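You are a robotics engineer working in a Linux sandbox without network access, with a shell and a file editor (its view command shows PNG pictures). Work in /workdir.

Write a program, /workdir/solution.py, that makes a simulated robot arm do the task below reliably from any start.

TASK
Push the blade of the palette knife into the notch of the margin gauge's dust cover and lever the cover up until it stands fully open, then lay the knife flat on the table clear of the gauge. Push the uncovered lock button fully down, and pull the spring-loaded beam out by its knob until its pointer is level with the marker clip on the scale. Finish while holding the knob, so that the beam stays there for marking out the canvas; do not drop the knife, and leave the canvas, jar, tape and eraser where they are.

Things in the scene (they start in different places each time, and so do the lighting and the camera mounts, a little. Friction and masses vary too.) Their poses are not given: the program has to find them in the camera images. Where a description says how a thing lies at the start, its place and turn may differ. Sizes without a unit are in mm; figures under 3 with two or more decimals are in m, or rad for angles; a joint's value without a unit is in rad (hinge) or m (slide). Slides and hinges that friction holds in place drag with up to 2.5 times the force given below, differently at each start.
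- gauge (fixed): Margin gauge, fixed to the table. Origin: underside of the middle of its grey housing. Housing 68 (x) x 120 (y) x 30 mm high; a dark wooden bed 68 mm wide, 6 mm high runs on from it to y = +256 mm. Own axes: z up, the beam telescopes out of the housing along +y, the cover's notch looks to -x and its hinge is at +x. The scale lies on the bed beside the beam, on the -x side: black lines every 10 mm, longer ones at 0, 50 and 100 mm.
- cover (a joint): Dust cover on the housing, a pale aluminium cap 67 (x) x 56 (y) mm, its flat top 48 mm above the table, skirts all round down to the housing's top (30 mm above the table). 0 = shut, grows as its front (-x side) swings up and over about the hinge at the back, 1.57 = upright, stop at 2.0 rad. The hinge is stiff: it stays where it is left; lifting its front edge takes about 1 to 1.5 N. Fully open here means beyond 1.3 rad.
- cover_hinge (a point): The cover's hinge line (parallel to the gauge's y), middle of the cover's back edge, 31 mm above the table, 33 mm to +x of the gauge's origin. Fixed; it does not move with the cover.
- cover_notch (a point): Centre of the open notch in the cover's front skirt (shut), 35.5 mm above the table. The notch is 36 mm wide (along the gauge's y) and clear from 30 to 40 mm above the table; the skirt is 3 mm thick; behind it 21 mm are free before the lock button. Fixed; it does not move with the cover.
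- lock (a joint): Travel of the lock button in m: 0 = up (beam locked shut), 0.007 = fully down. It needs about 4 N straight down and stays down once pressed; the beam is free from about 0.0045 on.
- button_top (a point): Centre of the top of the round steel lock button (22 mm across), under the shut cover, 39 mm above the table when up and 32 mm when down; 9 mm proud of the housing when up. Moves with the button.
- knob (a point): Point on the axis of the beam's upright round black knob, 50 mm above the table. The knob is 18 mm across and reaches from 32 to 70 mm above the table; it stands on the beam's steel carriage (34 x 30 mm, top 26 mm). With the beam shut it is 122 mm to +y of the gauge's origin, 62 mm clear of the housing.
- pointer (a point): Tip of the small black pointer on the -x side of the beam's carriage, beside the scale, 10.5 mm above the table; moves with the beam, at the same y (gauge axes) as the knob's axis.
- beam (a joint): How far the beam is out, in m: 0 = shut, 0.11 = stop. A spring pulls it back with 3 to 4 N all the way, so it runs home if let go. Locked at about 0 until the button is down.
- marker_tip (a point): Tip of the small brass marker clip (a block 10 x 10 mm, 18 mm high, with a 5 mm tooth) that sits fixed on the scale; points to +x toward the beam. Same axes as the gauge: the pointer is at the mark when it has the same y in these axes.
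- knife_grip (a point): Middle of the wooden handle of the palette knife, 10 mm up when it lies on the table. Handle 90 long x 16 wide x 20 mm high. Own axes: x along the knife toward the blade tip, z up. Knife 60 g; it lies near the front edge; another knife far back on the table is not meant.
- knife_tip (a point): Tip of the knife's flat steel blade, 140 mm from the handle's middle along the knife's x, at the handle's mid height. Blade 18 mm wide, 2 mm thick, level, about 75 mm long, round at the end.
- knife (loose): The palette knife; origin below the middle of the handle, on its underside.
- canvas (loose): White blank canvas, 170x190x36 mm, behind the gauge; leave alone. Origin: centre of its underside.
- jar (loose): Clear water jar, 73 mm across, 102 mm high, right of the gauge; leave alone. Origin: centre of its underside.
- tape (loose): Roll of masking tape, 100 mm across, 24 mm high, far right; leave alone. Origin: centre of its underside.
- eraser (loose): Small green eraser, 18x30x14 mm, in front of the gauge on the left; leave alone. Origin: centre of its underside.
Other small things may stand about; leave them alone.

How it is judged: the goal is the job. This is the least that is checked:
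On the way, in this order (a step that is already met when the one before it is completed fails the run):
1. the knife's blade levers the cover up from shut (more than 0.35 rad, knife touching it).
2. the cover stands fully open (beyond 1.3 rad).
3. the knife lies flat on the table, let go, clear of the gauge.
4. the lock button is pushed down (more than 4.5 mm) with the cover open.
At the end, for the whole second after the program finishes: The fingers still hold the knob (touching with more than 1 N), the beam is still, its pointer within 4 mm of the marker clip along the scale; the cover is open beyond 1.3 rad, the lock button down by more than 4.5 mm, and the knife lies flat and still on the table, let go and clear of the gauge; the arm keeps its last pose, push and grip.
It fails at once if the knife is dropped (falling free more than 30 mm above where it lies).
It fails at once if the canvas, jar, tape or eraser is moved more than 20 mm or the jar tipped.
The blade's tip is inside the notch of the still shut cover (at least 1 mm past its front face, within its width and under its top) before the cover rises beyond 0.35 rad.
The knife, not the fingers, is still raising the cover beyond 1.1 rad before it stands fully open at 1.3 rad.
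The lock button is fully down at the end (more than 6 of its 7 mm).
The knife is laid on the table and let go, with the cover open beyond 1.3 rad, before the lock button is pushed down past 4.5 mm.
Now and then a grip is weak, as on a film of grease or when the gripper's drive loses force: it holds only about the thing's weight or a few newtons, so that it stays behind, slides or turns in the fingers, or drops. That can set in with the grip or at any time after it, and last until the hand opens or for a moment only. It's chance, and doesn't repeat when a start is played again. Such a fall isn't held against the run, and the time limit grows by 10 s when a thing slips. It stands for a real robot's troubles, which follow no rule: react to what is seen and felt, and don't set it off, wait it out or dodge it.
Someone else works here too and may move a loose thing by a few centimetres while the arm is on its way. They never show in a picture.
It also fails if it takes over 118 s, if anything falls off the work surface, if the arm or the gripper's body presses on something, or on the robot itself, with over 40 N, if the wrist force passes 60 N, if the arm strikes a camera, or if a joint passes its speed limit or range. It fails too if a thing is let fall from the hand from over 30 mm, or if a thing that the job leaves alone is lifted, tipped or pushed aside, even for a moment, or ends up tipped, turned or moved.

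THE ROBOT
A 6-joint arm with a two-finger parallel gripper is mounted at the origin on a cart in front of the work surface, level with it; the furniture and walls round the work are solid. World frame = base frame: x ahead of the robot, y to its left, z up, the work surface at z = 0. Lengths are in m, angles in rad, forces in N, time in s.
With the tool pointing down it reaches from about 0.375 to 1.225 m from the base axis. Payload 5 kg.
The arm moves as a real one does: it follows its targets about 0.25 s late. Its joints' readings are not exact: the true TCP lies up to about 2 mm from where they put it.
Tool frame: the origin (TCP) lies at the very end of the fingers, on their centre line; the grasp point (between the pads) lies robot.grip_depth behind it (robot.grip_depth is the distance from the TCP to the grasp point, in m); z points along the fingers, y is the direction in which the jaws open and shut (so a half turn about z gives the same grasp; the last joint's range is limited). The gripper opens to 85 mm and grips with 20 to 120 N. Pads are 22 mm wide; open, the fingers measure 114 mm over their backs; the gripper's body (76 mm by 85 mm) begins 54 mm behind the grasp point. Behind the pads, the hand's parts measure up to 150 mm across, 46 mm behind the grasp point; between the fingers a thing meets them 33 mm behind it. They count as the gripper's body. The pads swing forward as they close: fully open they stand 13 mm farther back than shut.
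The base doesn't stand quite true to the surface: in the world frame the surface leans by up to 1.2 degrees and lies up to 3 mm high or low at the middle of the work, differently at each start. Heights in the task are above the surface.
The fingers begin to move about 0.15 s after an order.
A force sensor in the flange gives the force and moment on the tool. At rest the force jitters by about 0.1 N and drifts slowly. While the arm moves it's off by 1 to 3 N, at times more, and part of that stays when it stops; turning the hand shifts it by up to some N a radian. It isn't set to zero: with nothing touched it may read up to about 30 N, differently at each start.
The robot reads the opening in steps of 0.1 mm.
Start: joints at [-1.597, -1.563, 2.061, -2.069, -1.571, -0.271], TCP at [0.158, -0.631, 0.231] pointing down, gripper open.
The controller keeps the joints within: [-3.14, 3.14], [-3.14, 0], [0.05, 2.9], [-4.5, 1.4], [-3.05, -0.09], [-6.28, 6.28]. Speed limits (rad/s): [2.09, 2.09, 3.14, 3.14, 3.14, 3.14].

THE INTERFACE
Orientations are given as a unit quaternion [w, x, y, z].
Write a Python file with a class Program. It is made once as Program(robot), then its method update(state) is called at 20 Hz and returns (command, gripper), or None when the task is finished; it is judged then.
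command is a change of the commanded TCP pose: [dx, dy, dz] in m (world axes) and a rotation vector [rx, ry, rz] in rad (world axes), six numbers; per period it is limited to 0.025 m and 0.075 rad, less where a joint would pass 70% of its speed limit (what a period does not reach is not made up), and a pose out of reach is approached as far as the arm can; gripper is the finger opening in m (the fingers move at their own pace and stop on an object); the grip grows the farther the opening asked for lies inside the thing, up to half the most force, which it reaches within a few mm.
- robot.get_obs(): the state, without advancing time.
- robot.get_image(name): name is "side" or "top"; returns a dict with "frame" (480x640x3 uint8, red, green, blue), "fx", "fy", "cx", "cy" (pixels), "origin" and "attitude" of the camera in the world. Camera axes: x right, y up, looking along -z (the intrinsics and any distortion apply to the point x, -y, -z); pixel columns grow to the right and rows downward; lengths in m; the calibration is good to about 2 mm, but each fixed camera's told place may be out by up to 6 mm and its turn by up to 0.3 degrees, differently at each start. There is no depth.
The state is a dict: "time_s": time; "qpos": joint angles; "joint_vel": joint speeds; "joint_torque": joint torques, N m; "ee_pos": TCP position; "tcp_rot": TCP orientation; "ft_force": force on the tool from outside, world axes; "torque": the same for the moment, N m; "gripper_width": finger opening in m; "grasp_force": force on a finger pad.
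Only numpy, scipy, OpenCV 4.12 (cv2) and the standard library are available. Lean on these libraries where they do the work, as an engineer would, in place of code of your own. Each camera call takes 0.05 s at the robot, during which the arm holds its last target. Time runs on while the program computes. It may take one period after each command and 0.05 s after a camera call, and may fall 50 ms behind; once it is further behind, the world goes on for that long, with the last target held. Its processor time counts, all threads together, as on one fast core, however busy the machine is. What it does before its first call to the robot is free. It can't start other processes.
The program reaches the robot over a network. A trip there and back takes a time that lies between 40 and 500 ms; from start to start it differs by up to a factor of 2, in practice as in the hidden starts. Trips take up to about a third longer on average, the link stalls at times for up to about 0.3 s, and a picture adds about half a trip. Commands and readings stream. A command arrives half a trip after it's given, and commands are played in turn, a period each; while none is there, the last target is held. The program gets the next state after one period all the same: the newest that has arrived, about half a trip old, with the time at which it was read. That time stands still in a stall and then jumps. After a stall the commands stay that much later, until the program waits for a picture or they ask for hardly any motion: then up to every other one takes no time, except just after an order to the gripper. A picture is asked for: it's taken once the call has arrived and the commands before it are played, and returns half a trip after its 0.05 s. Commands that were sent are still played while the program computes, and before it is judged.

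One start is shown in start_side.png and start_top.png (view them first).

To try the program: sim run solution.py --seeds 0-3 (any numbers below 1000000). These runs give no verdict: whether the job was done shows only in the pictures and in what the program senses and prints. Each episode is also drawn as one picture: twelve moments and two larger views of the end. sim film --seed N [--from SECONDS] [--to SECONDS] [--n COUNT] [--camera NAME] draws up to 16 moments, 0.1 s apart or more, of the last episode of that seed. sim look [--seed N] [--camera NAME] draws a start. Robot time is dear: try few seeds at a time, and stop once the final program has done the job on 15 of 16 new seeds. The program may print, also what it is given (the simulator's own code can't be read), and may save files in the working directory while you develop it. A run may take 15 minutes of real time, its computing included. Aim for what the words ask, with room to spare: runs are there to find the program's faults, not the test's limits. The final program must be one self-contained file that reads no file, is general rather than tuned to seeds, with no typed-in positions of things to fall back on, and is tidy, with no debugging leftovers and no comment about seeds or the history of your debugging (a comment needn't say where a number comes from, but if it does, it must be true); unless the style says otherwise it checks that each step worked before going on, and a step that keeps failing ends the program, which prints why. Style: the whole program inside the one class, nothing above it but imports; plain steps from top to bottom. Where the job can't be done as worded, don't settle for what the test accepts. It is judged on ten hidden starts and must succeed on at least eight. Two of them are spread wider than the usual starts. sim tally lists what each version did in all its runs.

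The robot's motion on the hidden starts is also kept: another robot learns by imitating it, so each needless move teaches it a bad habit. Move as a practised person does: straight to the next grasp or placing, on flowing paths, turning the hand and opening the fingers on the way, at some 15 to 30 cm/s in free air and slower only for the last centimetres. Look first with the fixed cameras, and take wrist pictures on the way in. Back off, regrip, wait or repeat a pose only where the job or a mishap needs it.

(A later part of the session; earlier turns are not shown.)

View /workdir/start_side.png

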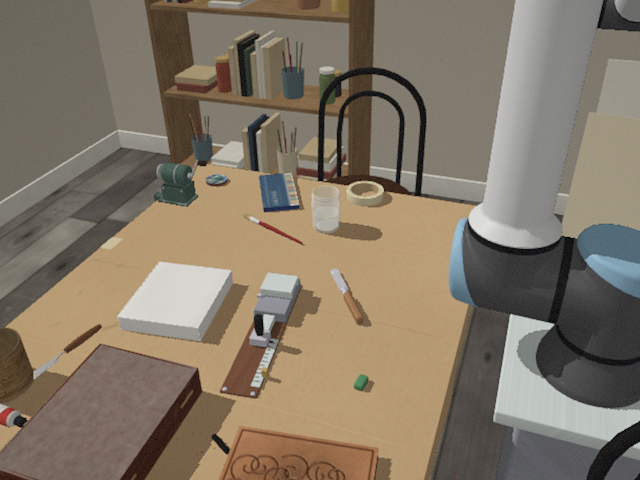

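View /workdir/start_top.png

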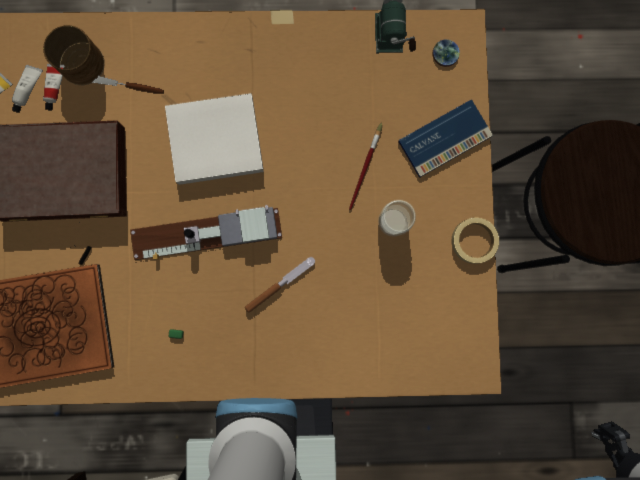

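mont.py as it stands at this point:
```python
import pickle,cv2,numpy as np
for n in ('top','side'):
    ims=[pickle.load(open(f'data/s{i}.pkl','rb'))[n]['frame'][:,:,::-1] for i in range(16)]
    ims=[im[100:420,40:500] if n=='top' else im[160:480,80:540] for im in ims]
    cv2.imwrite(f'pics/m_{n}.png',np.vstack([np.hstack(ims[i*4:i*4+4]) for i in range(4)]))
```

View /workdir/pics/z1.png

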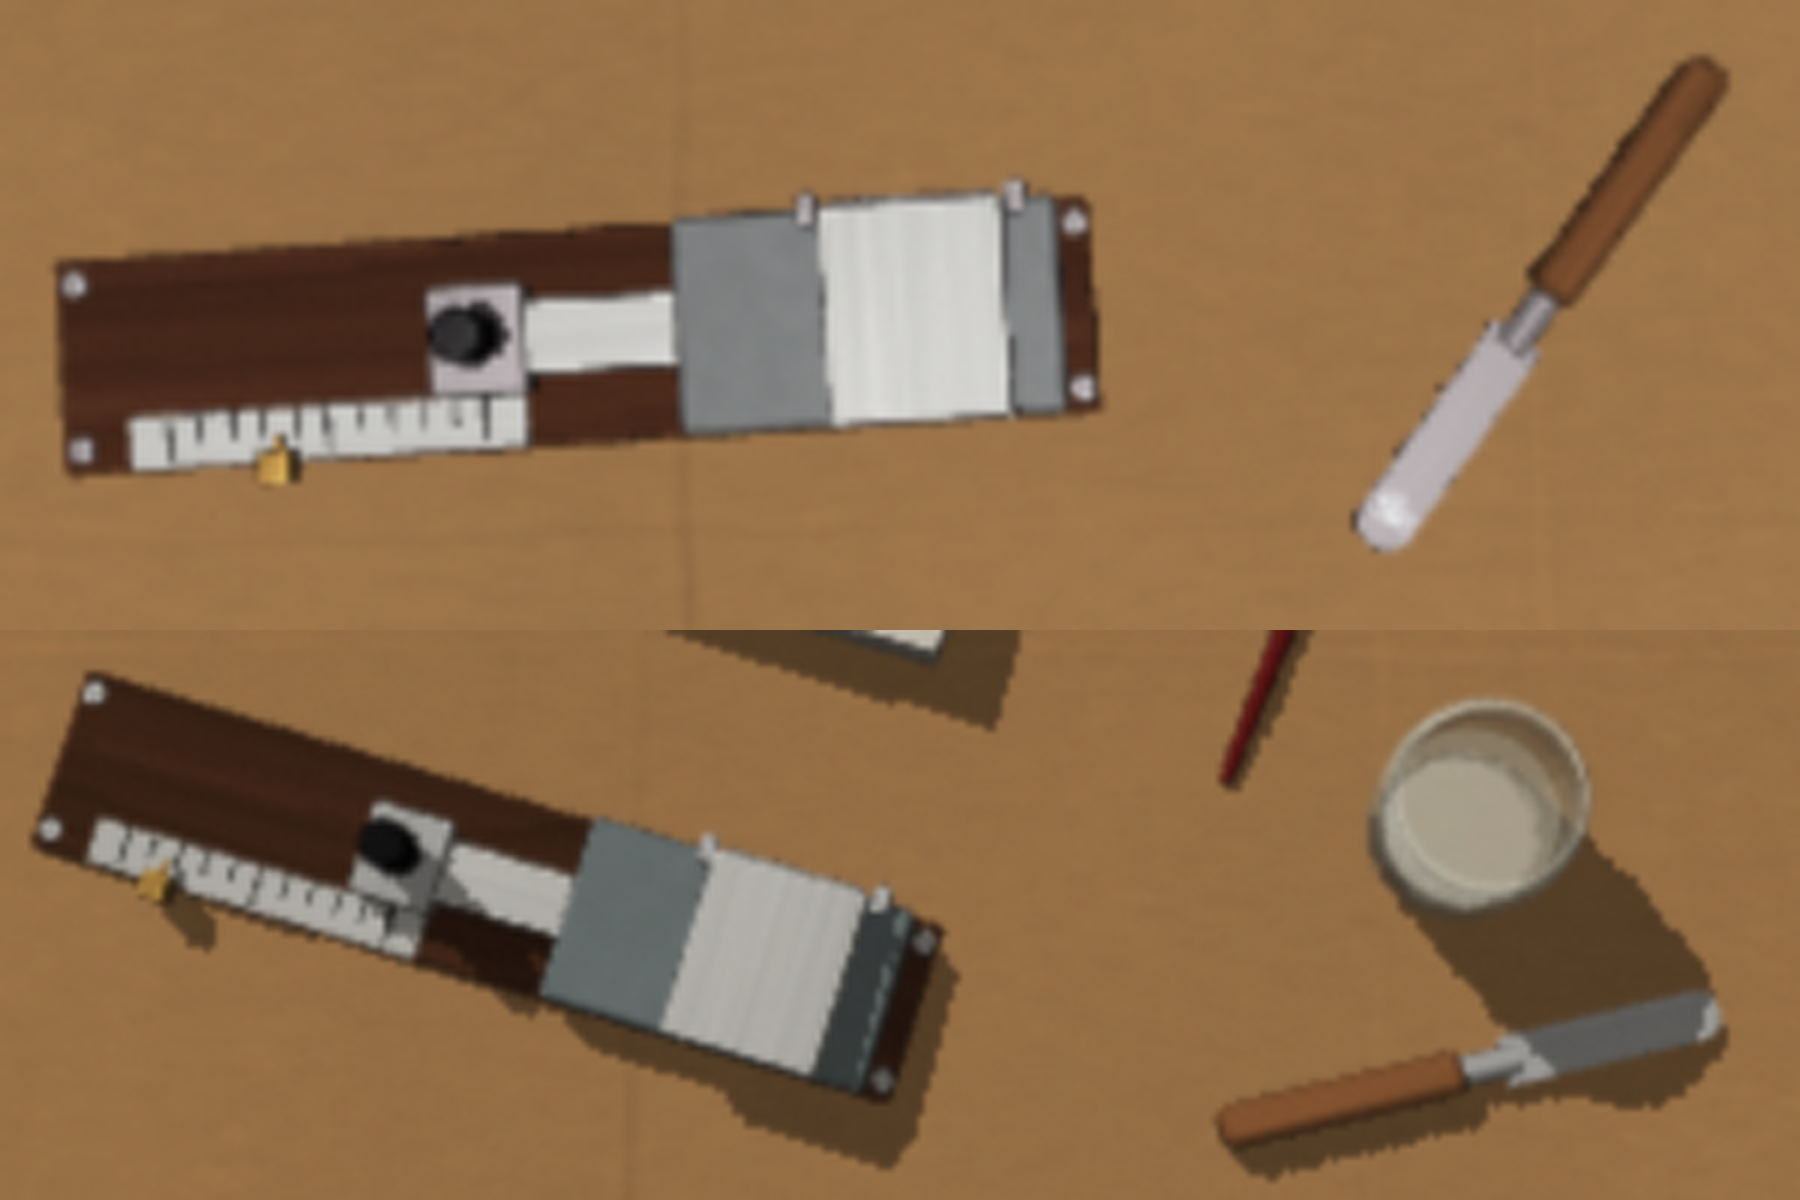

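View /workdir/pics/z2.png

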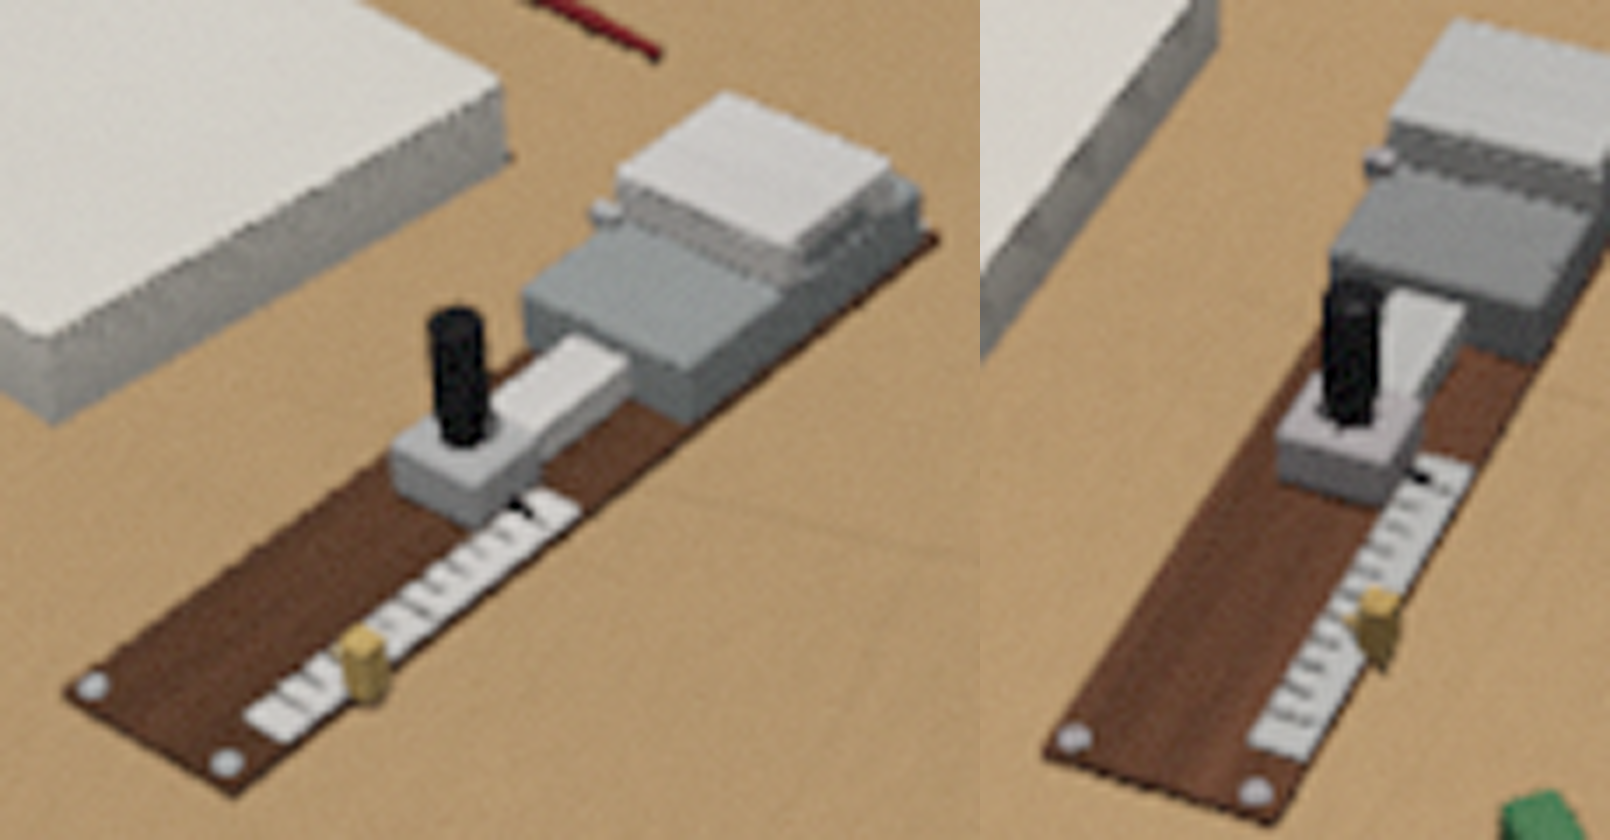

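```bash
cd /workdir; cat > u.py <<'E'
import pickle,cv2,numpy as np
from scipy.spatial.transform import Rotation as R
np.set_printoptions(precision=4,suppress=True,linewidth=170)
def load(i): return pickle.load(open(f'data/s{i}.pkl','rb'))
def proj(c,P):
    q=(P-c['origin'])@R.from_quat(np.roll(c['attitude'],-1)).as_matrix()
    return np.stack([c['cx']+c['fx']*q[...,0]/-q[...,2],c['cy']+c['fy']*q[...,1]/q[...,2]],-1)
def fk(q,tool=0.0,all=False):
    d=[.1807,0,0,.17415,.11985,.11655+tool];a=[0,-.6127,-.57155,0,0,0];al=[np.pi/2,0,0,np.pi/2,-np.pi/2,0]
    T=np.diag([-1.,-1,1,1]);o=[]
    for i in range(6):
        c,s,ca,sa=np.cos(q[i]),np.sin(q[i]),np.cos(al[i]),np.sin(al[i])
        T=T@np.array([[c,-s*ca,s*sa,a[i]*c],[s,c*ca,-c*sa,a[i]*s],[0,sa,ca,d[i]],[0,0,0,1]]);o.append(T)
    return o if all else T
E
cat > t.py <<'E'
from u import *
d=load(0); print(fk(d['st']['qpos']),d['st']['ee_pos'],R.from_quat(np.roll(d['st']['tcp_rot'],-1)).as_matrix())
X,Y=np.meshgrid(np.arange(.95,.2,-.002),np.arange(.5,-.6,-.002),indexing='ij')
ims=[]
for i in range(16):
    c=load(i)['top'];uv=proj(c,np.stack([X,Y,X*0+.01],-1)).astype('f4')
    ims.append(cv2.remap(c['frame'],uv,None,cv2.INTER_LINEAR))
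ims=np.array(ims).astype(float); 
m=np.median(ims,0); k=np.abs(ims-m).sum(-1).argmax(0)
o=np.take_along_axis(ims,k[None,...,None],0)[0].astype('u1')[...,::-1].copy()
o=cv2.resize(o,None,fx=2,fy=2)
for x in np.arange(.3,.95,.1): cv2.line(o,(0,int((.95-x)*1000)),(1100,int((.95-x)*1000)),(0,255,0)); cv2.putText(o,'%.1f'%x,(0,int((.95-x)*1000)),0,.5,(0,255,0))
for y in np.arange(-.5,.5,.1): cv2.line(o,(int((.5-y)*1000),0),(int((.5-y)*1000),750),(0,255,0)); cv2.putText(o,'%.1f'%y,(int((.5-y)*1000),12),0,.5,(0,255,0))
cv2.imwrite('pics/a.png',o)
E
python3 t.py; python3 -c "import scipy,numpy;print(scipy.__version__,numpy.__version__)"; python3 -c "import matplotlib"
```

View /workdir/pics/a.png

```text
[[-0.9702 -0.2424 -0.      0.1577]
 [-0.2424  0.9702 -0.0001 -0.631 ]
 [ 0.     -0.0001 -1.      0.4039]
 [ 0.      0.      0.      1.    ]] [ 0.1575 -0.6306  0.2313] [[ 0.2424 -0.9702 -0.    ]
 [-0.9702 -0.2424 -0.0001]
 [ 0.0001  0.     -1.    ]]
1.16.1 2.3.5
Traceback (most recent call last):
  File "<string>", line 1, in <module>
    import matplotlib
ModuleNotFoundError: No module named 'matplotlib'
```

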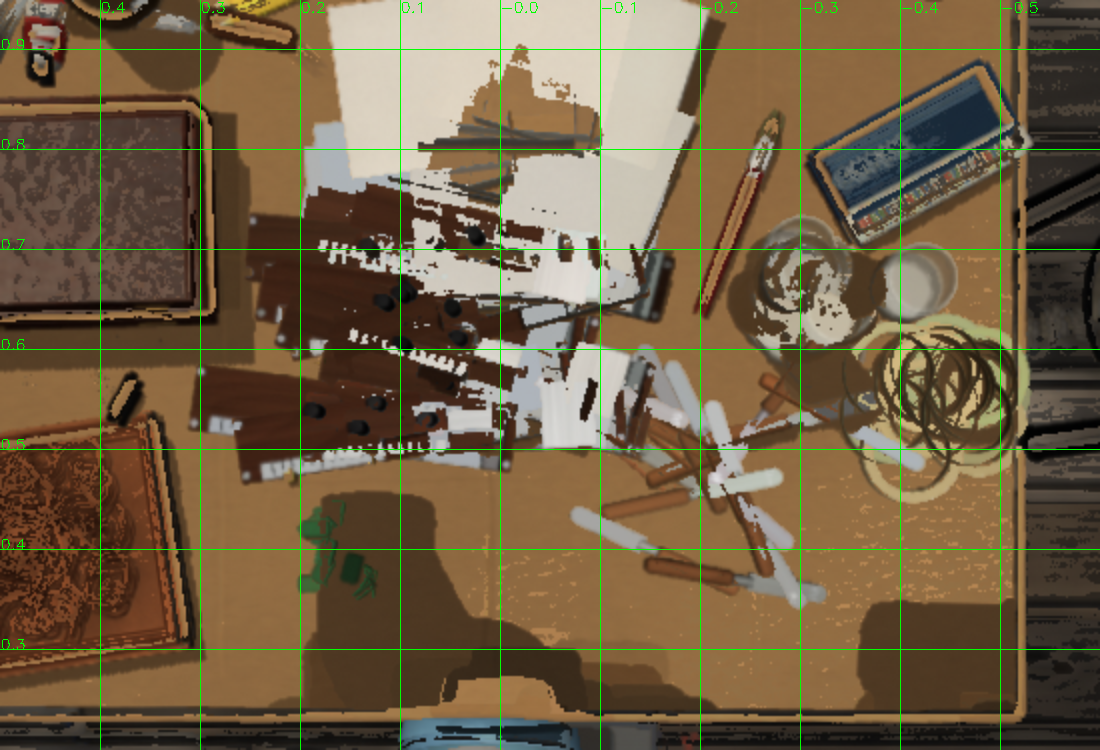

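```bash
cd /workdir; cat > vis.py <<'E'
from u import *
import time
def view(c):
    rot=R.from_quat(c['attitude'],scalar_first=True).as_matrix()*[1,-1,-1]
    K=np.array([[c['fx'],0,c['cx']],[0,c['fy'],c['cy']],[0,0,1]])
    return dict(rgb=c['frame'].astype('f4'),M=K@rot.T,o=np.array(c['origin']))
def project(v,p):
    q=(p-v['o'])@v['M'].T
    return q[...,:2]/q[...,2:]
W=np.array([[1.5,-1.5,0],[0,-1,1],[.1,.1,.1]],'f4')
def tones(rgb): return cv2.transform(cv2.log(rgb+15),W)
def box(x0,x1,y0,y1,z0,z1):
    p=np.array([(x,y,z) for z in (z0,z1) for y in (y0,y1) for x in (x0,x1)])/1000
    return [p,p[[2,3,6,7]],p[4:]]
def peg(x,y,r,z0,z1):
    return [np.array([(x+r*np.cos(a),y+r*np.sin(a),z) for z in (z0,z1) for a in np.arange(12)*np.pi/6])/1000]
S=4
def labels(v,patches,lo,size):
    im=np.zeros((size[1]*S,size[0]*S),'u1')
    uv=np.rint(((project(v,np.vstack(patches))-lo+.5)*S-.5)*16).astype('i4'); k=0
    for i,p in enumerate(patches):
        cv2.fillConvexPoly(im,cv2.convexHull(uv[k:k+len(p)]),i+1,cv2.LINE_8,4); k+=len(p)
    return im
def fit(views,model,x0,sig,step,blurs=(2,1.5,1,.7,.7,.7),dbg=None):
    x0=np.array(x0,float);x=x0.copy();sig=np.array(sig,float)
    for b in blurs:
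        H=np.diag(sig**-2.);g=H@(x0-x)
        for k,v in enumerate(views):
            P=model(x,k);uv=project(v,np.vstack(P))
            lo=np.maximum(uv.min(0).astype(int)-6,0);hi=np.minimum(uv.max(0).astype(int)+8,[640,480]);size=hi-lo
            seen=v['rgb'][lo[1]:hi[1],lo[0]:hi[0]]
            lab=labels(v,P,lo,size)[S//2::S,S//2::S]
            pal=np.zeros((256,1,3),'u1')
            for i in range(len(P)+1):
                m=lab==i
                pal[i]=np.median(seen[m],0) if m.any() else pal[i-1]
            def draw(x):
                l=labels(v,model(x,k),lo,size)
                return cv2.resize(cv2.applyColorMap(l,pal),tuple(size),interpolation=cv2.INTER_AREA).astype('f4')
            f=lambda im: cv2.GaussianBlur(tones(im),(0,0),b).reshape(-1,3)
            d=draw(x);r=f(seen)-f(d)
            w=np.repeat(1/(1+(r**2).sum(1)/.15**2),3)/.1**2
            J=np.array([((f(draw(x+e))-f(draw(x-e)))/(2*e.sum())).ravel() for e in np.diag(step)])
            H+=(J*w)@J.T;g+=(J*w)@r.ravel()
            if dbg is not None: dbg[k]=(seen,d)
        x+=np.linalg.solve(H,g)
    return x,np.sqrt(np.diag(np.linalg.inv(H)))
def place(P,pos,rot):
    M=rot.as_matrix().T
    return [p@M+pos for p in P]
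D0=dict(bed0=-70,cy=-14,cx=0,s0=110,s1=234,sx0=-34,sx1=-18,mx=-35,mz=18,bw=12,bz=22,sy=250,sy2=-65,sx=26,cz0=8,ky=122,kz=70,sz=7,bed1=256)
def gauge(mark,d=D0):
    P=box(-34,34,d['bed0'],d['bed1'],0,6)
    for x in (-1,1):
        for y in (d['sy'],d['sy2']): P+=peg(x*d['sx'],y,3.5,6,7.5)
    P+=box(d['sx0'],d['sx1'],d['s0'],d['s1'],6,d['sz'])[:1]
    P+=box(-34,34,-60,60,6,30)+box(-33.5+d['cx'],33.5+d['cx'],d['cy']-28,d['cy']+28,30,48)
    P+=box(-d['bw'],d['bw'],60,107,10,d['bz'])+box(-17,17,d['ky']-15,d['ky']+15,d['cz0'],26)+peg(0,d['ky'],9,28,d['kz'])
    P+=box(d['mx']-5,d['mx']+5,mark-5,mark+5,0,d['mz'])
    return P
def knife(d=None):
    d=d or K0
    a=np.arange(8)*np.pi/4+np.pi/8
    blade=np.vstack(peg(d['tip']-9,0,9,9,11)+box(d['b0'],70,-9,9,9,11)[:1])
    return [blade]+box(45,70,-4.5,4.5,6,14)[:1]+[np.array([(x,d['w']*np.cos(t),10+d['h']*np.sin(t)) for x in (d['h0'],45) for t in a])/1000]
K0=dict(tip=140,b0=65,w=8.5,h=10.5,h0=-45)
CELL=.003
GX,GY=np.meshgrid(np.arange(.2,.9,CELL),np.arange(-.6,.45,CELL),indexing='ij')
def plan(v,z=.01):
    uv=project(v,np.dstack([GX,GY,GX*0+z])).astype('f4')
    t=tones(cv2.remap(v['rgb'],uv,None,cv2.INTER_LINEAR))
    return t-np.median(t[20:160:2,50:280:2].reshape(-1,3),0)
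E
cat > t.py <<'E'
from vis import *
rows=[]
for i in (0,6,11,14):
  for n in ('top','side'):
    t=plan(view(load(i)[n]))[::-1,::-1]
    rows.append(np.hstack([np.clip(128+t[...,k]*250,0,255) for k in range(2)]))
cv2.imwrite('pics/a.png',np.vstack([np.hstack(rows[i:i+2]) for i in range(0,8,2)]))
E
python3 t.py
```

View /workdir/pics/a.png

```text
[ WARN:0@0.366] global loadsave.cpp:1063 imwrite_ Unsupported depth image for selected encoder is fallbacked to CV_8U.
```

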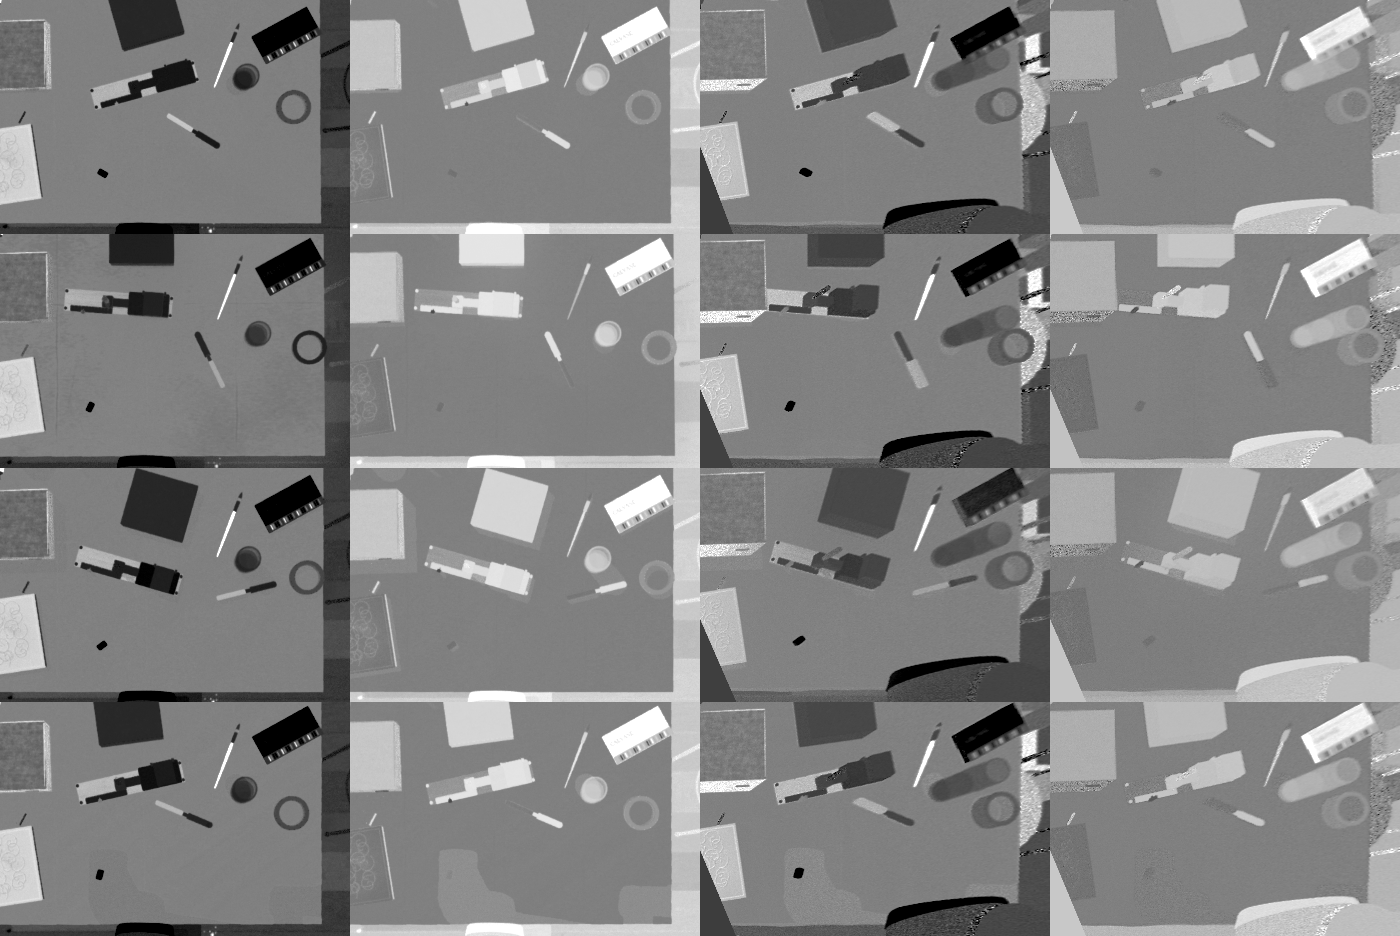

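```bash
cd /workdir; cat >> vis.py <<'E'
def kinds(v):
    t=plan(v); wood=np.clip(t[...,0]/.08-.4,0,1); metal=np.clip(np.minimum(-t[...,0],t[...,1])/.1-.5,0,1)
    return np.array([wood,metal,np.clip(1-wood-metal,0,1)])
def search(K,groups,yaws,area):
    cand=np.argwhere((K[1]>.7)&area)
    best=(-1,)
    for a in yaws:
        M=np.array([[np.cos(a),np.sin(a)],[-np.sin(a),np.cos(a)]])
        s=1
        for k,pts in groups:
            o=np.rint(np.array(pts)@M/1000/CELL).astype(int)
            n=K.shape[2]
            s=s*K[k].take((cand@[n,1])[:,None]+o@[n,1],mode='clip').mean(1)
        j=s.argmax()
        if s[j]>best[0]: best=(s[j],GX[tuple(cand[j])],GY[tuple(cand[j])],a)
    return best
grid=lambda xs,ys:[(x,y) for x in xs for y in ys]
GG=[(1,grid((-29,0,29),(-54,0,55))+grid([-26],range(115,230,22))),(0,grid((-27,27),(68,95))+grid((-10,28),(160,200,240))),(2,grid((-42,44),(-50,40,130,245)))]
KG=[(1,grid(range(-30,39,11),(-5,5))),(0,grid(range(-140,-58,16),(-3,3))),(2,grid(range(-130,40,32),(-19,19))+[(48,0),(-155,0)])]
def gmodel(d=D0):
    def m(x,k):
        s=2*k-1
        return place(gauge(x[5]*1000,d),[x[0]+s*x[6],x[1]+s*x[7],0],R.from_rotvec([x[3],x[4],0])*R.from_rotvec([0,0,x[2]+s*x[8]]))
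    return m
E
cat > t.py <<'E'
from vis import *
out=[];ims=[];DD=[];KK=[]
for i in range(16):
    d=load(i);V=[view(d['top']),view(d['side'])]
    t=time.process_time();K=kinds(V[0]);area=(GX>.28)&(GX<.8)&(GY>-.5)&(GY<.25)
    g=search(K,GG,np.arange(-.7,.7,.03),area);k=search(K,KG,np.arange(0,6.28,.05),area);t1=time.process_time()
    ys=np.arange(135,236);pts=place([np.array([(-.035,y/1000,.018) for y in ys])],[g[1],g[2],0],R.from_rotvec([0,0,g[3]]))[0]
    x,_=fit(V[:1],lambda x,k:gmodel()([*x,0,0,.2,0,0,0],0)[:-3],g[1:],[.01,.01,.05],[.001,.001,.005],(2,1,.7))
    pts=np.array(place([np.array([(xx,y/1000,.018) for y in ys]) for xx in (-.035,-.033,-.031,-.029)],[x[0],x[1],0],R.from_rotvec([0,0,x[2]])))
    p=tones(cv2.remap(V[0]['rgb'],project(V[0],pts).astype('f4'),None,1))[...,1].mean(0)
    m=ys[cv2.blur(p[None],(9,1)).argmin()]/1000
    dbg={}
    x,s=fit(V,gmodel(),[*x,0,0,m,0,0,0],[.01,.01,.05,.01,.01,.005,.01,.01,.003],[.001,.001,.005,.02,.02,.001,.001,.001,.005],(3,2,1.5,1,.7,.7,.7),dbg=dbg)
    print(i,np.array(g),np.array(k),m,x,round(t1-t,2),round(time.process_time()-t1,2))
    out.append(x)
    keys=list(D0)
    dd,_=fit(V,lambda y,k:gmodel(dict(zip(keys,y)))(x,k),list(D0.values()),[3]*len(keys),[1]*len(keys),(1,.7,.7));DD.append(dd)
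    V[0]['o'][:2]+=x[6:8];V[1]['o'][:2]-=x[6:8]
    km=lambda d:lambda y,k:place(knife(d),y[:3],R.from_rotvec([0,0,y[3]]))
    db2={}
    y,s=fit(V,km(K0),[k[1]-.1*np.cos(k[3]),k[2]-.1*np.sin(k[3]),0,k[3]],[.01,.01,.005,.1],[.001,.001,.001,.01],dbg=db2);print('   knife',y,s)
    kk,_=fit(V,lambda z,k:km(dict(zip(K0,z)))(y,k),list(K0.values()),[3]*5,[1]*5,(1,.7,.7));KK.append(kk)
    if i in(1,11):
        c=np.zeros((260,560,3),'u1');xx=0
        for a,b in [*dbg.values(),*db2.values()]:
            z=np.vstack([a,b])[:260,:560-xx];c[:len(z),xx:xx+z.shape[1]]=z;xx+=z.shape[1]
        ims.append(c)
print(dict(zip(keys,zip(np.mean(DD,0).round(1).tolist(),np.std(DD,0).round(1).tolist()))));print(K0,np.mean(KK,0),np.std(KK,0))
cv2.imwrite('pics/a.png',cv2.resize(np.vstack(ims)[...,::-1],None,fx=3,fy=3,interpolation=0))
E
python3 t.py
```

View /workdir/pics/a.png

```text
0 [ 1.     0.671 -0.075  0.29 ] [ 1.     0.479 -0.177  4.15 ] 0.187 [ 0.6704 -0.0781  0.2626 -0.009   0.0324  0.1861  0.001  -0.0041  0.0005] 0.2 0.46
   knife [ 0.5332 -0.0942  0.0021  4.1695] [0.0001 0.0001 0.0002 0.0014]
1 [ 1.     0.572 -0.081 -0.31 ] [ 1.     0.377 -0.282  3.7  ] 0.205 [ 0.5679 -0.0744 -0.2928  0.03    0.039   0.2038 -0.0044  0.0044  0.0063] 0.22 0.5
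   knife [ 0.4598 -0.224  -0.0022  3.6901] [0.0002 0.0002 0.0002 0.0015]
2 [ 1.     0.677 -0.099 -0.25 ] [ 1.     0.557 -0.099  1.05 ] 0.198 [ 0.6765 -0.0919 -0.2462  0.0266  0.0221  0.197  -0.0002  0.005   0.005 ] 0.19 0.49
   knife [ 0.5076 -0.1797 -0.0013  1.0736] [0.0001 0.0002 0.0002 0.0016]
3 [ 1.     0.533 -0.057  0.05 ] [ 1.     0.494 -0.234  2.5  ] 0.187 [ 0.5361 -0.0537  0.0447 -0.0056 -0.006   0.1851  0.0005  0.0005 -0.0021] 0.24 0.46
   knife [ 0.5765 -0.2918 -0.0011  2.506 ] [0.0002 0.0002 0.0003 0.0017]
4 [ 0.9921  0.524   0.06   -0.13  ] [ 1.     0.551 -0.186  0.45 ] 0.186 [ 0.5211  0.0544 -0.134   0.0137  0.014   0.184   0.0004 -0.0013  0.0009] 0.26 1.04
   knife [ 0.4644 -0.2311 -0.005   0.4559] [0.0001 0.0001 0.0002 0.0014]
5 [ 1.     0.62  -0.024 -0.25 ] [ 1.     0.428 -0.261  4.   ] 0.185 [ 0.6209 -0.0243 -0.2596  0.0034  0.0409  0.1844  0.0018  0.0008  0.0023] 0.23 1.04
   knife [ 0.4967 -0.1813  0.0041  4.0144] [0.0001 0.0001 0.0002 0.0014]
6 [ 0.9996  0.689   0.003  -0.07  ] [ 1.     0.569 -0.159  0.45 ] 0.195 [ 0.6866  0.0016 -0.0788  0.0073  0.04    0.194   0.0012  0.0003  0.0004] 0.2 0.46
   knife [ 0.4802 -0.2014 -0.0001  0.445 ] [0.0002 0.0002 0.0002 0.0018]
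7 [ 1.     0.62  -0.015 -0.19 ] [ 1.     0.362 -0.285  4.55 ] 0.204 [ 0.6235 -0.0128 -0.168   0.0152  0.0136  0.2023  0.0006 -0.001  -0.0009] 0.22 1.05
   knife [ 0.3798 -0.1893 -0.0071  4.5395] [0.0001 0.0002 0.0003 0.0015]
8 [1.    0.539 0.009 0.14 ] [ 1.     0.521 -0.279  5.05 ] 0.204 [ 0.5354  0.02    0.1602 -0.0101  0.0548  0.2024 -0.0048  0.0067  0.0036] 0.27 0.46
   knife [ 0.4818 -0.1808 -0.0042  5.0822] [0.0001 0.0002 0.0004 0.0016]
9 [ 1.     0.569 -0.003  0.17 ] [ 1.     0.503 -0.39   4.2  ] 0.186 [ 0.5658 -0.0085  0.167  -0.0107  0.0195  0.1859  0.0002 -0.0053  0.0001] 0.27 0.47
   knife [ 0.5523 -0.3039  0.0027  4.2136] [0.0001 0.0002 0.0002 0.0015]
10 [ 1.     0.683 -0.051 -0.22 ] [ 1.     0.554 -0.063  0.85 ] 0.177 [ 0.6806 -0.0461 -0.2143  0.0176  0.0374  0.1765 -0.001   0.0043  0.003 ] 0.2 0.5
   knife [ 0.487  -0.1341  0.0027  0.8755] [0.0002 0.0002 0.0002 0.0017]
11 [ 1.     0.569 -0.027 -0.28 ] [ 1.     0.542 -0.342  4.95 ] 0.204 [ 0.5756 -0.0243 -0.2905 -0.0022  0.0326  0.2034  0.0082  0.0013 -0.0009] 0.23 1.18
   knife [ 0.5215 -0.2451  0.0014  5.0188] [0.0002 0.0003 0.0005 0.0024]
12 [ 1.     0.683 -0.063 -0.16 ] [ 1.     0.464 -0.243  4.9  ] 0.206 [ 0.6803 -0.0621 -0.148   0.0092  0.0396  0.2051 -0.004  -0.0009  0.0028] 0.22 0.5
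   knife [ 0.4428 -0.1446  0.0019  4.9208] [0.0001 0.0002 0.0003 0.0015]
13 [ 1.     0.539 -0.072 -0.19 ] [ 1.     0.512 -0.225  0.3  ] 0.18 [ 0.5414 -0.0713 -0.1982 -0.014   0.0024  0.1786  0.0007 -0.0015  0.0018] 0.28 0.51
   knife [ 0.418  -0.2545  0.0013  0.3189] [0.0001 0.0001 0.0002 0.0015]
14 [ 1.     0.677 -0.036  0.2  ] [ 1.     0.542 -0.153  4.3  ] 0.191 [ 0.6819 -0.0348  0.2179 -0.009   0.0068  0.1913  0.003  -0.0023  0.0015] 0.23 0.49
   knife [ 0.5861 -0.061  -0.0008  4.3125] [0.0002 0.0002 0.0002 0.0016]
15 [ 1.     0.545 -0.081 -0.25 ] [ 1.     0.422 -0.111  1.1  ] 0.177 [ 0.5386 -0.0785 -0.2779  0.0194  0.0265  0.1762 -0.0028  0.0019 -0.0015] 0.24 0.52
   knife [ 0.3762 -0.1954 -0.0003  1.1255] [0.0001 0.0002 0.0002 0.0013]
{'bed0': (-69.3, 0.5), 'cy': (-13.6, 0.7), 'cx': (-0.4, 0.3), 's0': (109.8, 0.3), 's1': (234.4, 0.5), 'sx0': (-33.7, 0.1), 'sx1': (-16.9, 0.2), 'mx': (-35.4, 0.4), 'mz': (21.2, 0.6), 'bw': (11.4, 0.1), 'bz': (21.3, 0.4), 'sy': (250.0, 0.4), 'sy2': (-65.1, 0.2), 'sx': (26.2, 0.1), 'cz0': (8.4, 0.3), 'ky': (122.0, 0.2), 'kz': (65.8, 0.6), 'sz': (7.1, 0.3), 'bed1': (254.9, 0.5)}
{'tip': 140, 'b0': 65, 'w': 8.5, 'h': 10.5, 'h0': -45} [140.8548  60.8648   9.0216  11.3973 -43.1426] [0.3662 0.3306 1.0946 1.2923 0.8217]
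```

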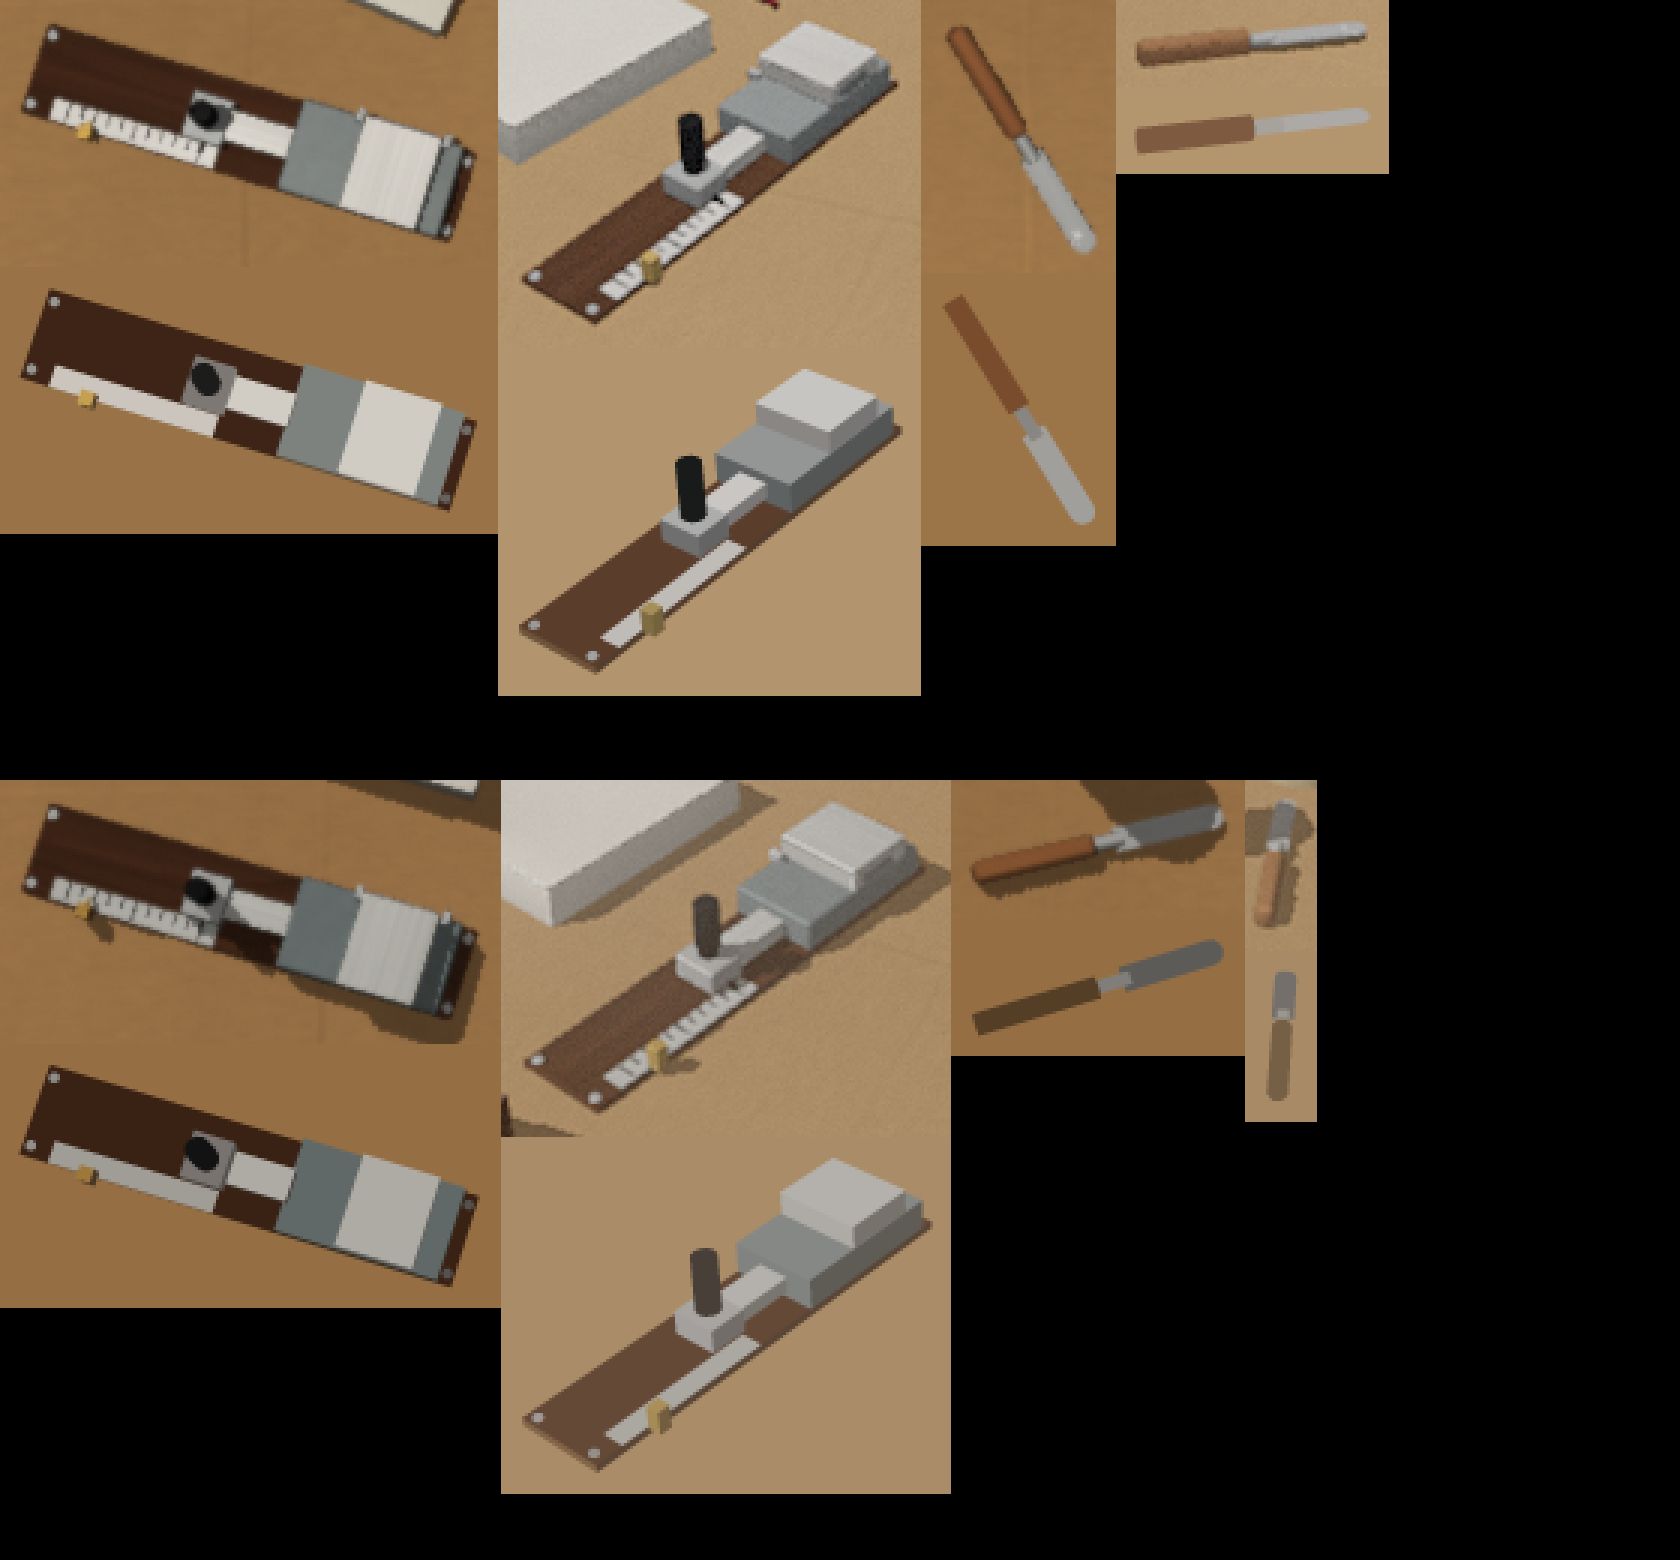

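```bash
cd /workdir; cat >> vis.py <<'E'
def search(K,groups,yaws,area):
    cand=np.flatnonzero((K[1]>.7)&area); n=K.shape[2]
    s=np.ones((len(yaws),len(cand)))
    for row,a in zip(s,yaws):
        M=np.array([[np.cos(a),np.sin(a)],[-np.sin(a),np.cos(a)]])
        for k,pts in groups:
            o=np.rint(np.array(pts)@M/1000/CELL).astype(int)
            row*=K[k].take(cand[:,None]+o@[n,1],mode='clip').mean(1)
    a,j=np.nonzero(s>=s.max()-.03)
    return s.max(),GX.flat[cand[j]].mean(),GY.flat[cand[j]].mean(),np.angle(np.exp(1j*yaws[a]).mean())
D0.update(mz=21,kz=66,bz=21,bw=11.4,sx1=-17,bedz=6,bedz0=0,hz=30,hz0=6,cz=48,kr=9,kz0=28,cz1=26,hw=34,bedw=34,cw=33.5,mz0=0,hl=60,cl=28)
def gauge(mark,d=D0):
    P=box(-d['bedw'],d['bedw'],d['bed0'],d['bed1'],d['bedz0'],d['bedz'])[:1]
    for x in (-1,1):
        for y in (d['sy'],d['sy2']): P+=peg(x*d['sx'],y,3.5,6,7.5)
    P+=box(d['sx0'],d['sx1'],d['s0'],d['s1'],d['sz']-.5,d['sz'])[:1]
    P+=box(-d['hw'],d['hw'],-d['hl'],d['hl'],d['hz0'],d['hz'])+box(-d['cw']+d['cx'],d['cw']+d['cx'],d['cy']-d['cl'],d['cy']+d['cl'],30,d['cz'])
    P+=box(-d['bw'],d['bw'],60,107,10,d['bz'])[::2]+box(-17,17,d['ky']-15,d['ky']+15,d['cz0'],d['cz1'])+peg(0,d['ky'],d['kr'],d['kz0'],d['kz'])
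    P+=box(d['mx']-5,d['mx']+5,mark-5,mark+5,d['mz0'],d['mz'])
    return P
E
cat > t.py <<'E'
from vis import *
from multiprocessing import Pool
cv2.setNumThreads(1)
def one(a):
    i,D,x=a
    d=load(i);V=[view(d['top']),view(d['side'])]
    if x is None:
        K=kinds(V[0]);area=(GX>.28)&(GX<.8)&(GY>-.5)&(GY<.25)
        x=search(K,GG,np.arange(-.7,.7,.03),area)[1:]
        ys=np.arange(135,236)
        pts=np.array(place([np.array([(xx,y/1000,.018) for y in ys]) for xx in (-.035,-.033,-.031,-.029)],[x[0],x[1],0],R.from_rotvec([0,0,x[2]])))
        p=tones(cv2.remap(V[0]['rgb'],project(V[0],pts).astype('f4'),None,1))[...,1].mean(0)
        x=[*x,0,0,ys[cv2.blur(p[None],(9,1)).argmin()]/1000,0,0,0]
    x=np.array(x);x[3:5]=0
    x,s=fit(V,gmodel(D),x,[.01,.01,.05,.01,.01,.005,.01,.01,.003],[.001,.001,.005,.02,.02,.001,.001,.001,.005],(3,2,1.5,1,.7,.7,.7,.7))
    return x
def two(a):
    i,D,x=a;d=load(i);V=[view(d['top']),view(d['side'])];keys=list(D)
    x,s=fit(V,gmodel(D),x,[.01,.01,.05,1e-6,1e-6,.005,.01,.01,.003],[.001,.001,.005,.02,.02,.001,.001,.001,.005],(1,.7))
    return fit(V,lambda y,k:gmodel(dict(zip(keys,y)))(x,k),list(D.values()),[2]*len(keys),[1]*len(keys),(1,.7,.7))[0]
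D=dict(D0);X=[None]*16
with Pool(4) as p:
  for it in range(4):
    X=np.array(p.map(one,[(i,D,X[i]) for i in range(16)]));print(X.mean(0),X.std(0))
    Y=X.copy();Y[:,3:5]-=Y[:,3:5].mean(0)
    DD=p.map(two,[(i,D,Y[i]) for i in range(16)]);D=dict(zip(D,np.median(DD,0).round(1).tolist()));print(D)
print(X,np.std(DD,0).round(1))
E
OMP_NUM_THREADS=1 python3 t.py
```

```text
[ 0.6066 -0.0367 -0.089   0.003   0.0208  0.1915  0.0001  0.0004  0.0013] [0.0627 0.0394 0.1893 0.0125 0.0141 0.0099 0.0031 0.0032 0.0023]
{'bed0': -69.2, 'cy': -14.9, 'cx': 0.4, 's0': 109.8, 's1': 234.8, 'sx0': -33.7, 'sx1': -16.6, 'mx': -35.1, 'mz': 22.1, 'bw': 11.5, 'bz': 21.1, 'sy': 250.2, 'sy2': -65.0, 'sx': 26.0, 'cz0': 8.5, 'ky': 122.3, 'kz': 67.0, 'sz': 7.0, 'bed1': 255.6, 'bedz': 3.7, 'bedz0': 1.2, 'hz': 28.3, 'hz0': 6.5, 'cz': 46.3, 'kr': 8.3, 'kz0': 27.8, 'cz1': 24.4, 'hw': 33.4, 'bedw': 33.6, 'cw': 33.3, 'mz0': 3.3, 'hl': 59.8, 'cl': 27.7}
[ 0.6069 -0.0368 -0.0881  0.0008  0.0068  0.1917  0.0001  0.0004  0.0008] [0.0627 0.0394 0.1889 0.0114 0.0134 0.0099 0.0031 0.0032 0.0022]
{'bed0': -69.1, 'cy': -14.9, 'cx': 0.5, 's0': 109.7, 's1': 234.8, 'sx0': -33.6, 'sx1': -16.5, 'mx': -35.1, 'mz': 22.6, 'bw': 11.5, 'bz': 21.4, 'sy': 250.2, 'sy2': -65.0, 'sx': 26.0, 'cz0': 8.6, 'ky': 122.4, 'kz': 67.3, 'sz': 6.9, 'bed1': 255.6, 'bedz': 3.5, 'bedz0': 1.5, 'hz': 28.4, 'hz0': 6.5, 'cz': 46.2, 'kr': 8.3, 'kz0': 27.8, 'cz1': 24.4, 'hw': 33.3, 'bedw': 33.7, 'cw': 33.2, 'mz0': 5.1, 'hl': 59.8, 'cl': 27.7}
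[ 0.6069 -0.0368 -0.088   0.0008  0.0066  0.1919  0.0001  0.0004  0.0007] [0.0627 0.0394 0.1891 0.0115 0.0134 0.0098 0.0031 0.0032 0.0021]
{'bed0': -69.1, 'cy': -14.9, 'cx': 0.5, 's0': 109.7, 's1': 234.8, 'sx0': -33.5, 'sx1': -16.4, 'mx': -35.1, 'mz': 22.6, 'bw': 11.5, 'bz': 21.4, 'sy': 250.1, 'sy2': -65.0, 'sx': 26.0, 'cz0': 8.6, 'ky': 122.4, 'kz': 67.3, 'sz': 7.0, 'bed1': 255.6, 'bedz': 3.4, 'bedz0': 1.6, 'hz': 28.4, 'hz0': 6.6, 'cz': 46.3, 'kr': 8.3, 'kz0': 27.9, 'cz1': 24.4, 'hw': 33.3, 'bedw': 33.7, 'cw': 33.2, 'mz0': 6.2, 'hl': 59.8, 'cl': 27.8}
[ 0.6069 -0.0367 -0.0875  0.0012  0.0059  0.192   0.0001  0.0005  0.0007] [0.0627 0.0394 0.1889 0.0115 0.0136 0.0098 0.0031 0.0032 0.0022]
{'bed0': -69.1, 'cy': -14.9, 'cx': 0.5, 's0': 109.7, 's1': 234.8, 'sx0': -33.4, 'sx1': -16.4, 'mx': -35.1, 'mz': 22.7, 'bw': 11.5, 'bz': 21.6, 'sy': 250.1, 'sy2': -65.0, 'sx': 26.0, 'cz0': 8.7, 'ky': 122.4, 'kz': 67.3, 'sz': 7.0, 'bed1': 255.5, 'bedz': 3.6, 'bedz0': 1.6, 'hz': 28.6, 'hz0': 6.6, 'cz': 46.3, 'kr': 8.2, 'kz0': 28.0, 'cz1': 24.4, 'hw': 33.3, 'bedw': 33.7, 'cw': 33.2, 'mz0': 6.8, 'hl': 59.7, 'cl': 27.8}
[[ 0.6707 -0.0783  0.2651 -0.0078  0.0245  0.1868  0.001  -0.0041 -0.0003]
 [ 0.5687 -0.0749 -0.29    0.0173  0.0057  0.2044 -0.0045  0.0041  0.0038]
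 [ 0.6771 -0.092  -0.2422  0.0208 -0.0068  0.1979 -0.0004  0.0051  0.004 ]
 [ 0.5363 -0.0538  0.047  -0.0073 -0.0159  0.1874  0.0005  0.0005 -0.0029]
 [ 0.5213  0.0543 -0.131   0.0112 -0.0018  0.1854  0.0004 -0.0014  0.0008]
 [ 0.6216 -0.0247 -0.2553 -0.0041  0.0173  0.1852  0.002   0.0005  0.0025]
 [ 0.6872  0.0012 -0.0766  0.0007  0.0106  0.1947  0.001   0.0001 -0.0031]
 [ 0.624  -0.0126 -0.1642  0.0128 -0.0101  0.203   0.0006 -0.0008 -0.0013]
 [ 0.5359  0.0201  0.1648 -0.0049  0.0381  0.2042 -0.0048  0.0067  0.0031]
 [ 0.566  -0.0086  0.1702 -0.0123  0.0122  0.1864  0.0002 -0.0054  0.0001]
 [ 0.6814 -0.0466 -0.2102  0.0084  0.0109  0.177  -0.0007  0.0039  0.0028]
 [ 0.5764 -0.0247 -0.2854 -0.0105  0.0079  0.2044  0.0085  0.0012 -0.0005]
 [ 0.6809 -0.0622 -0.1436  0.0063  0.0132  0.2054 -0.004  -0.0008  0.0023]
 [ 0.5418 -0.0715 -0.1945 -0.016  -0.0111  0.1802  0.0008 -0.0015  0.0019]
 [ 0.682  -0.035   0.2191 -0.0109 -0.0011  0.1915  0.003  -0.0025  0.0005]
 [ 0.539  -0.0786 -0.2739  0.0152  0.001   0.1773 -0.0027  0.002  -0.0019]] [0.6 0.6 0.4 0.1 0.4 0.1 0.1 0.2 0.3 0.1 0.5 0.4 0.2 0.1 0.3 0.2 0.7 0.2 0.4 0.7 0.6 0.4 0.5 0.5 0.1 0.4 0.6 0.1 0.3 0.5 0.6 0.2 0.2]
```

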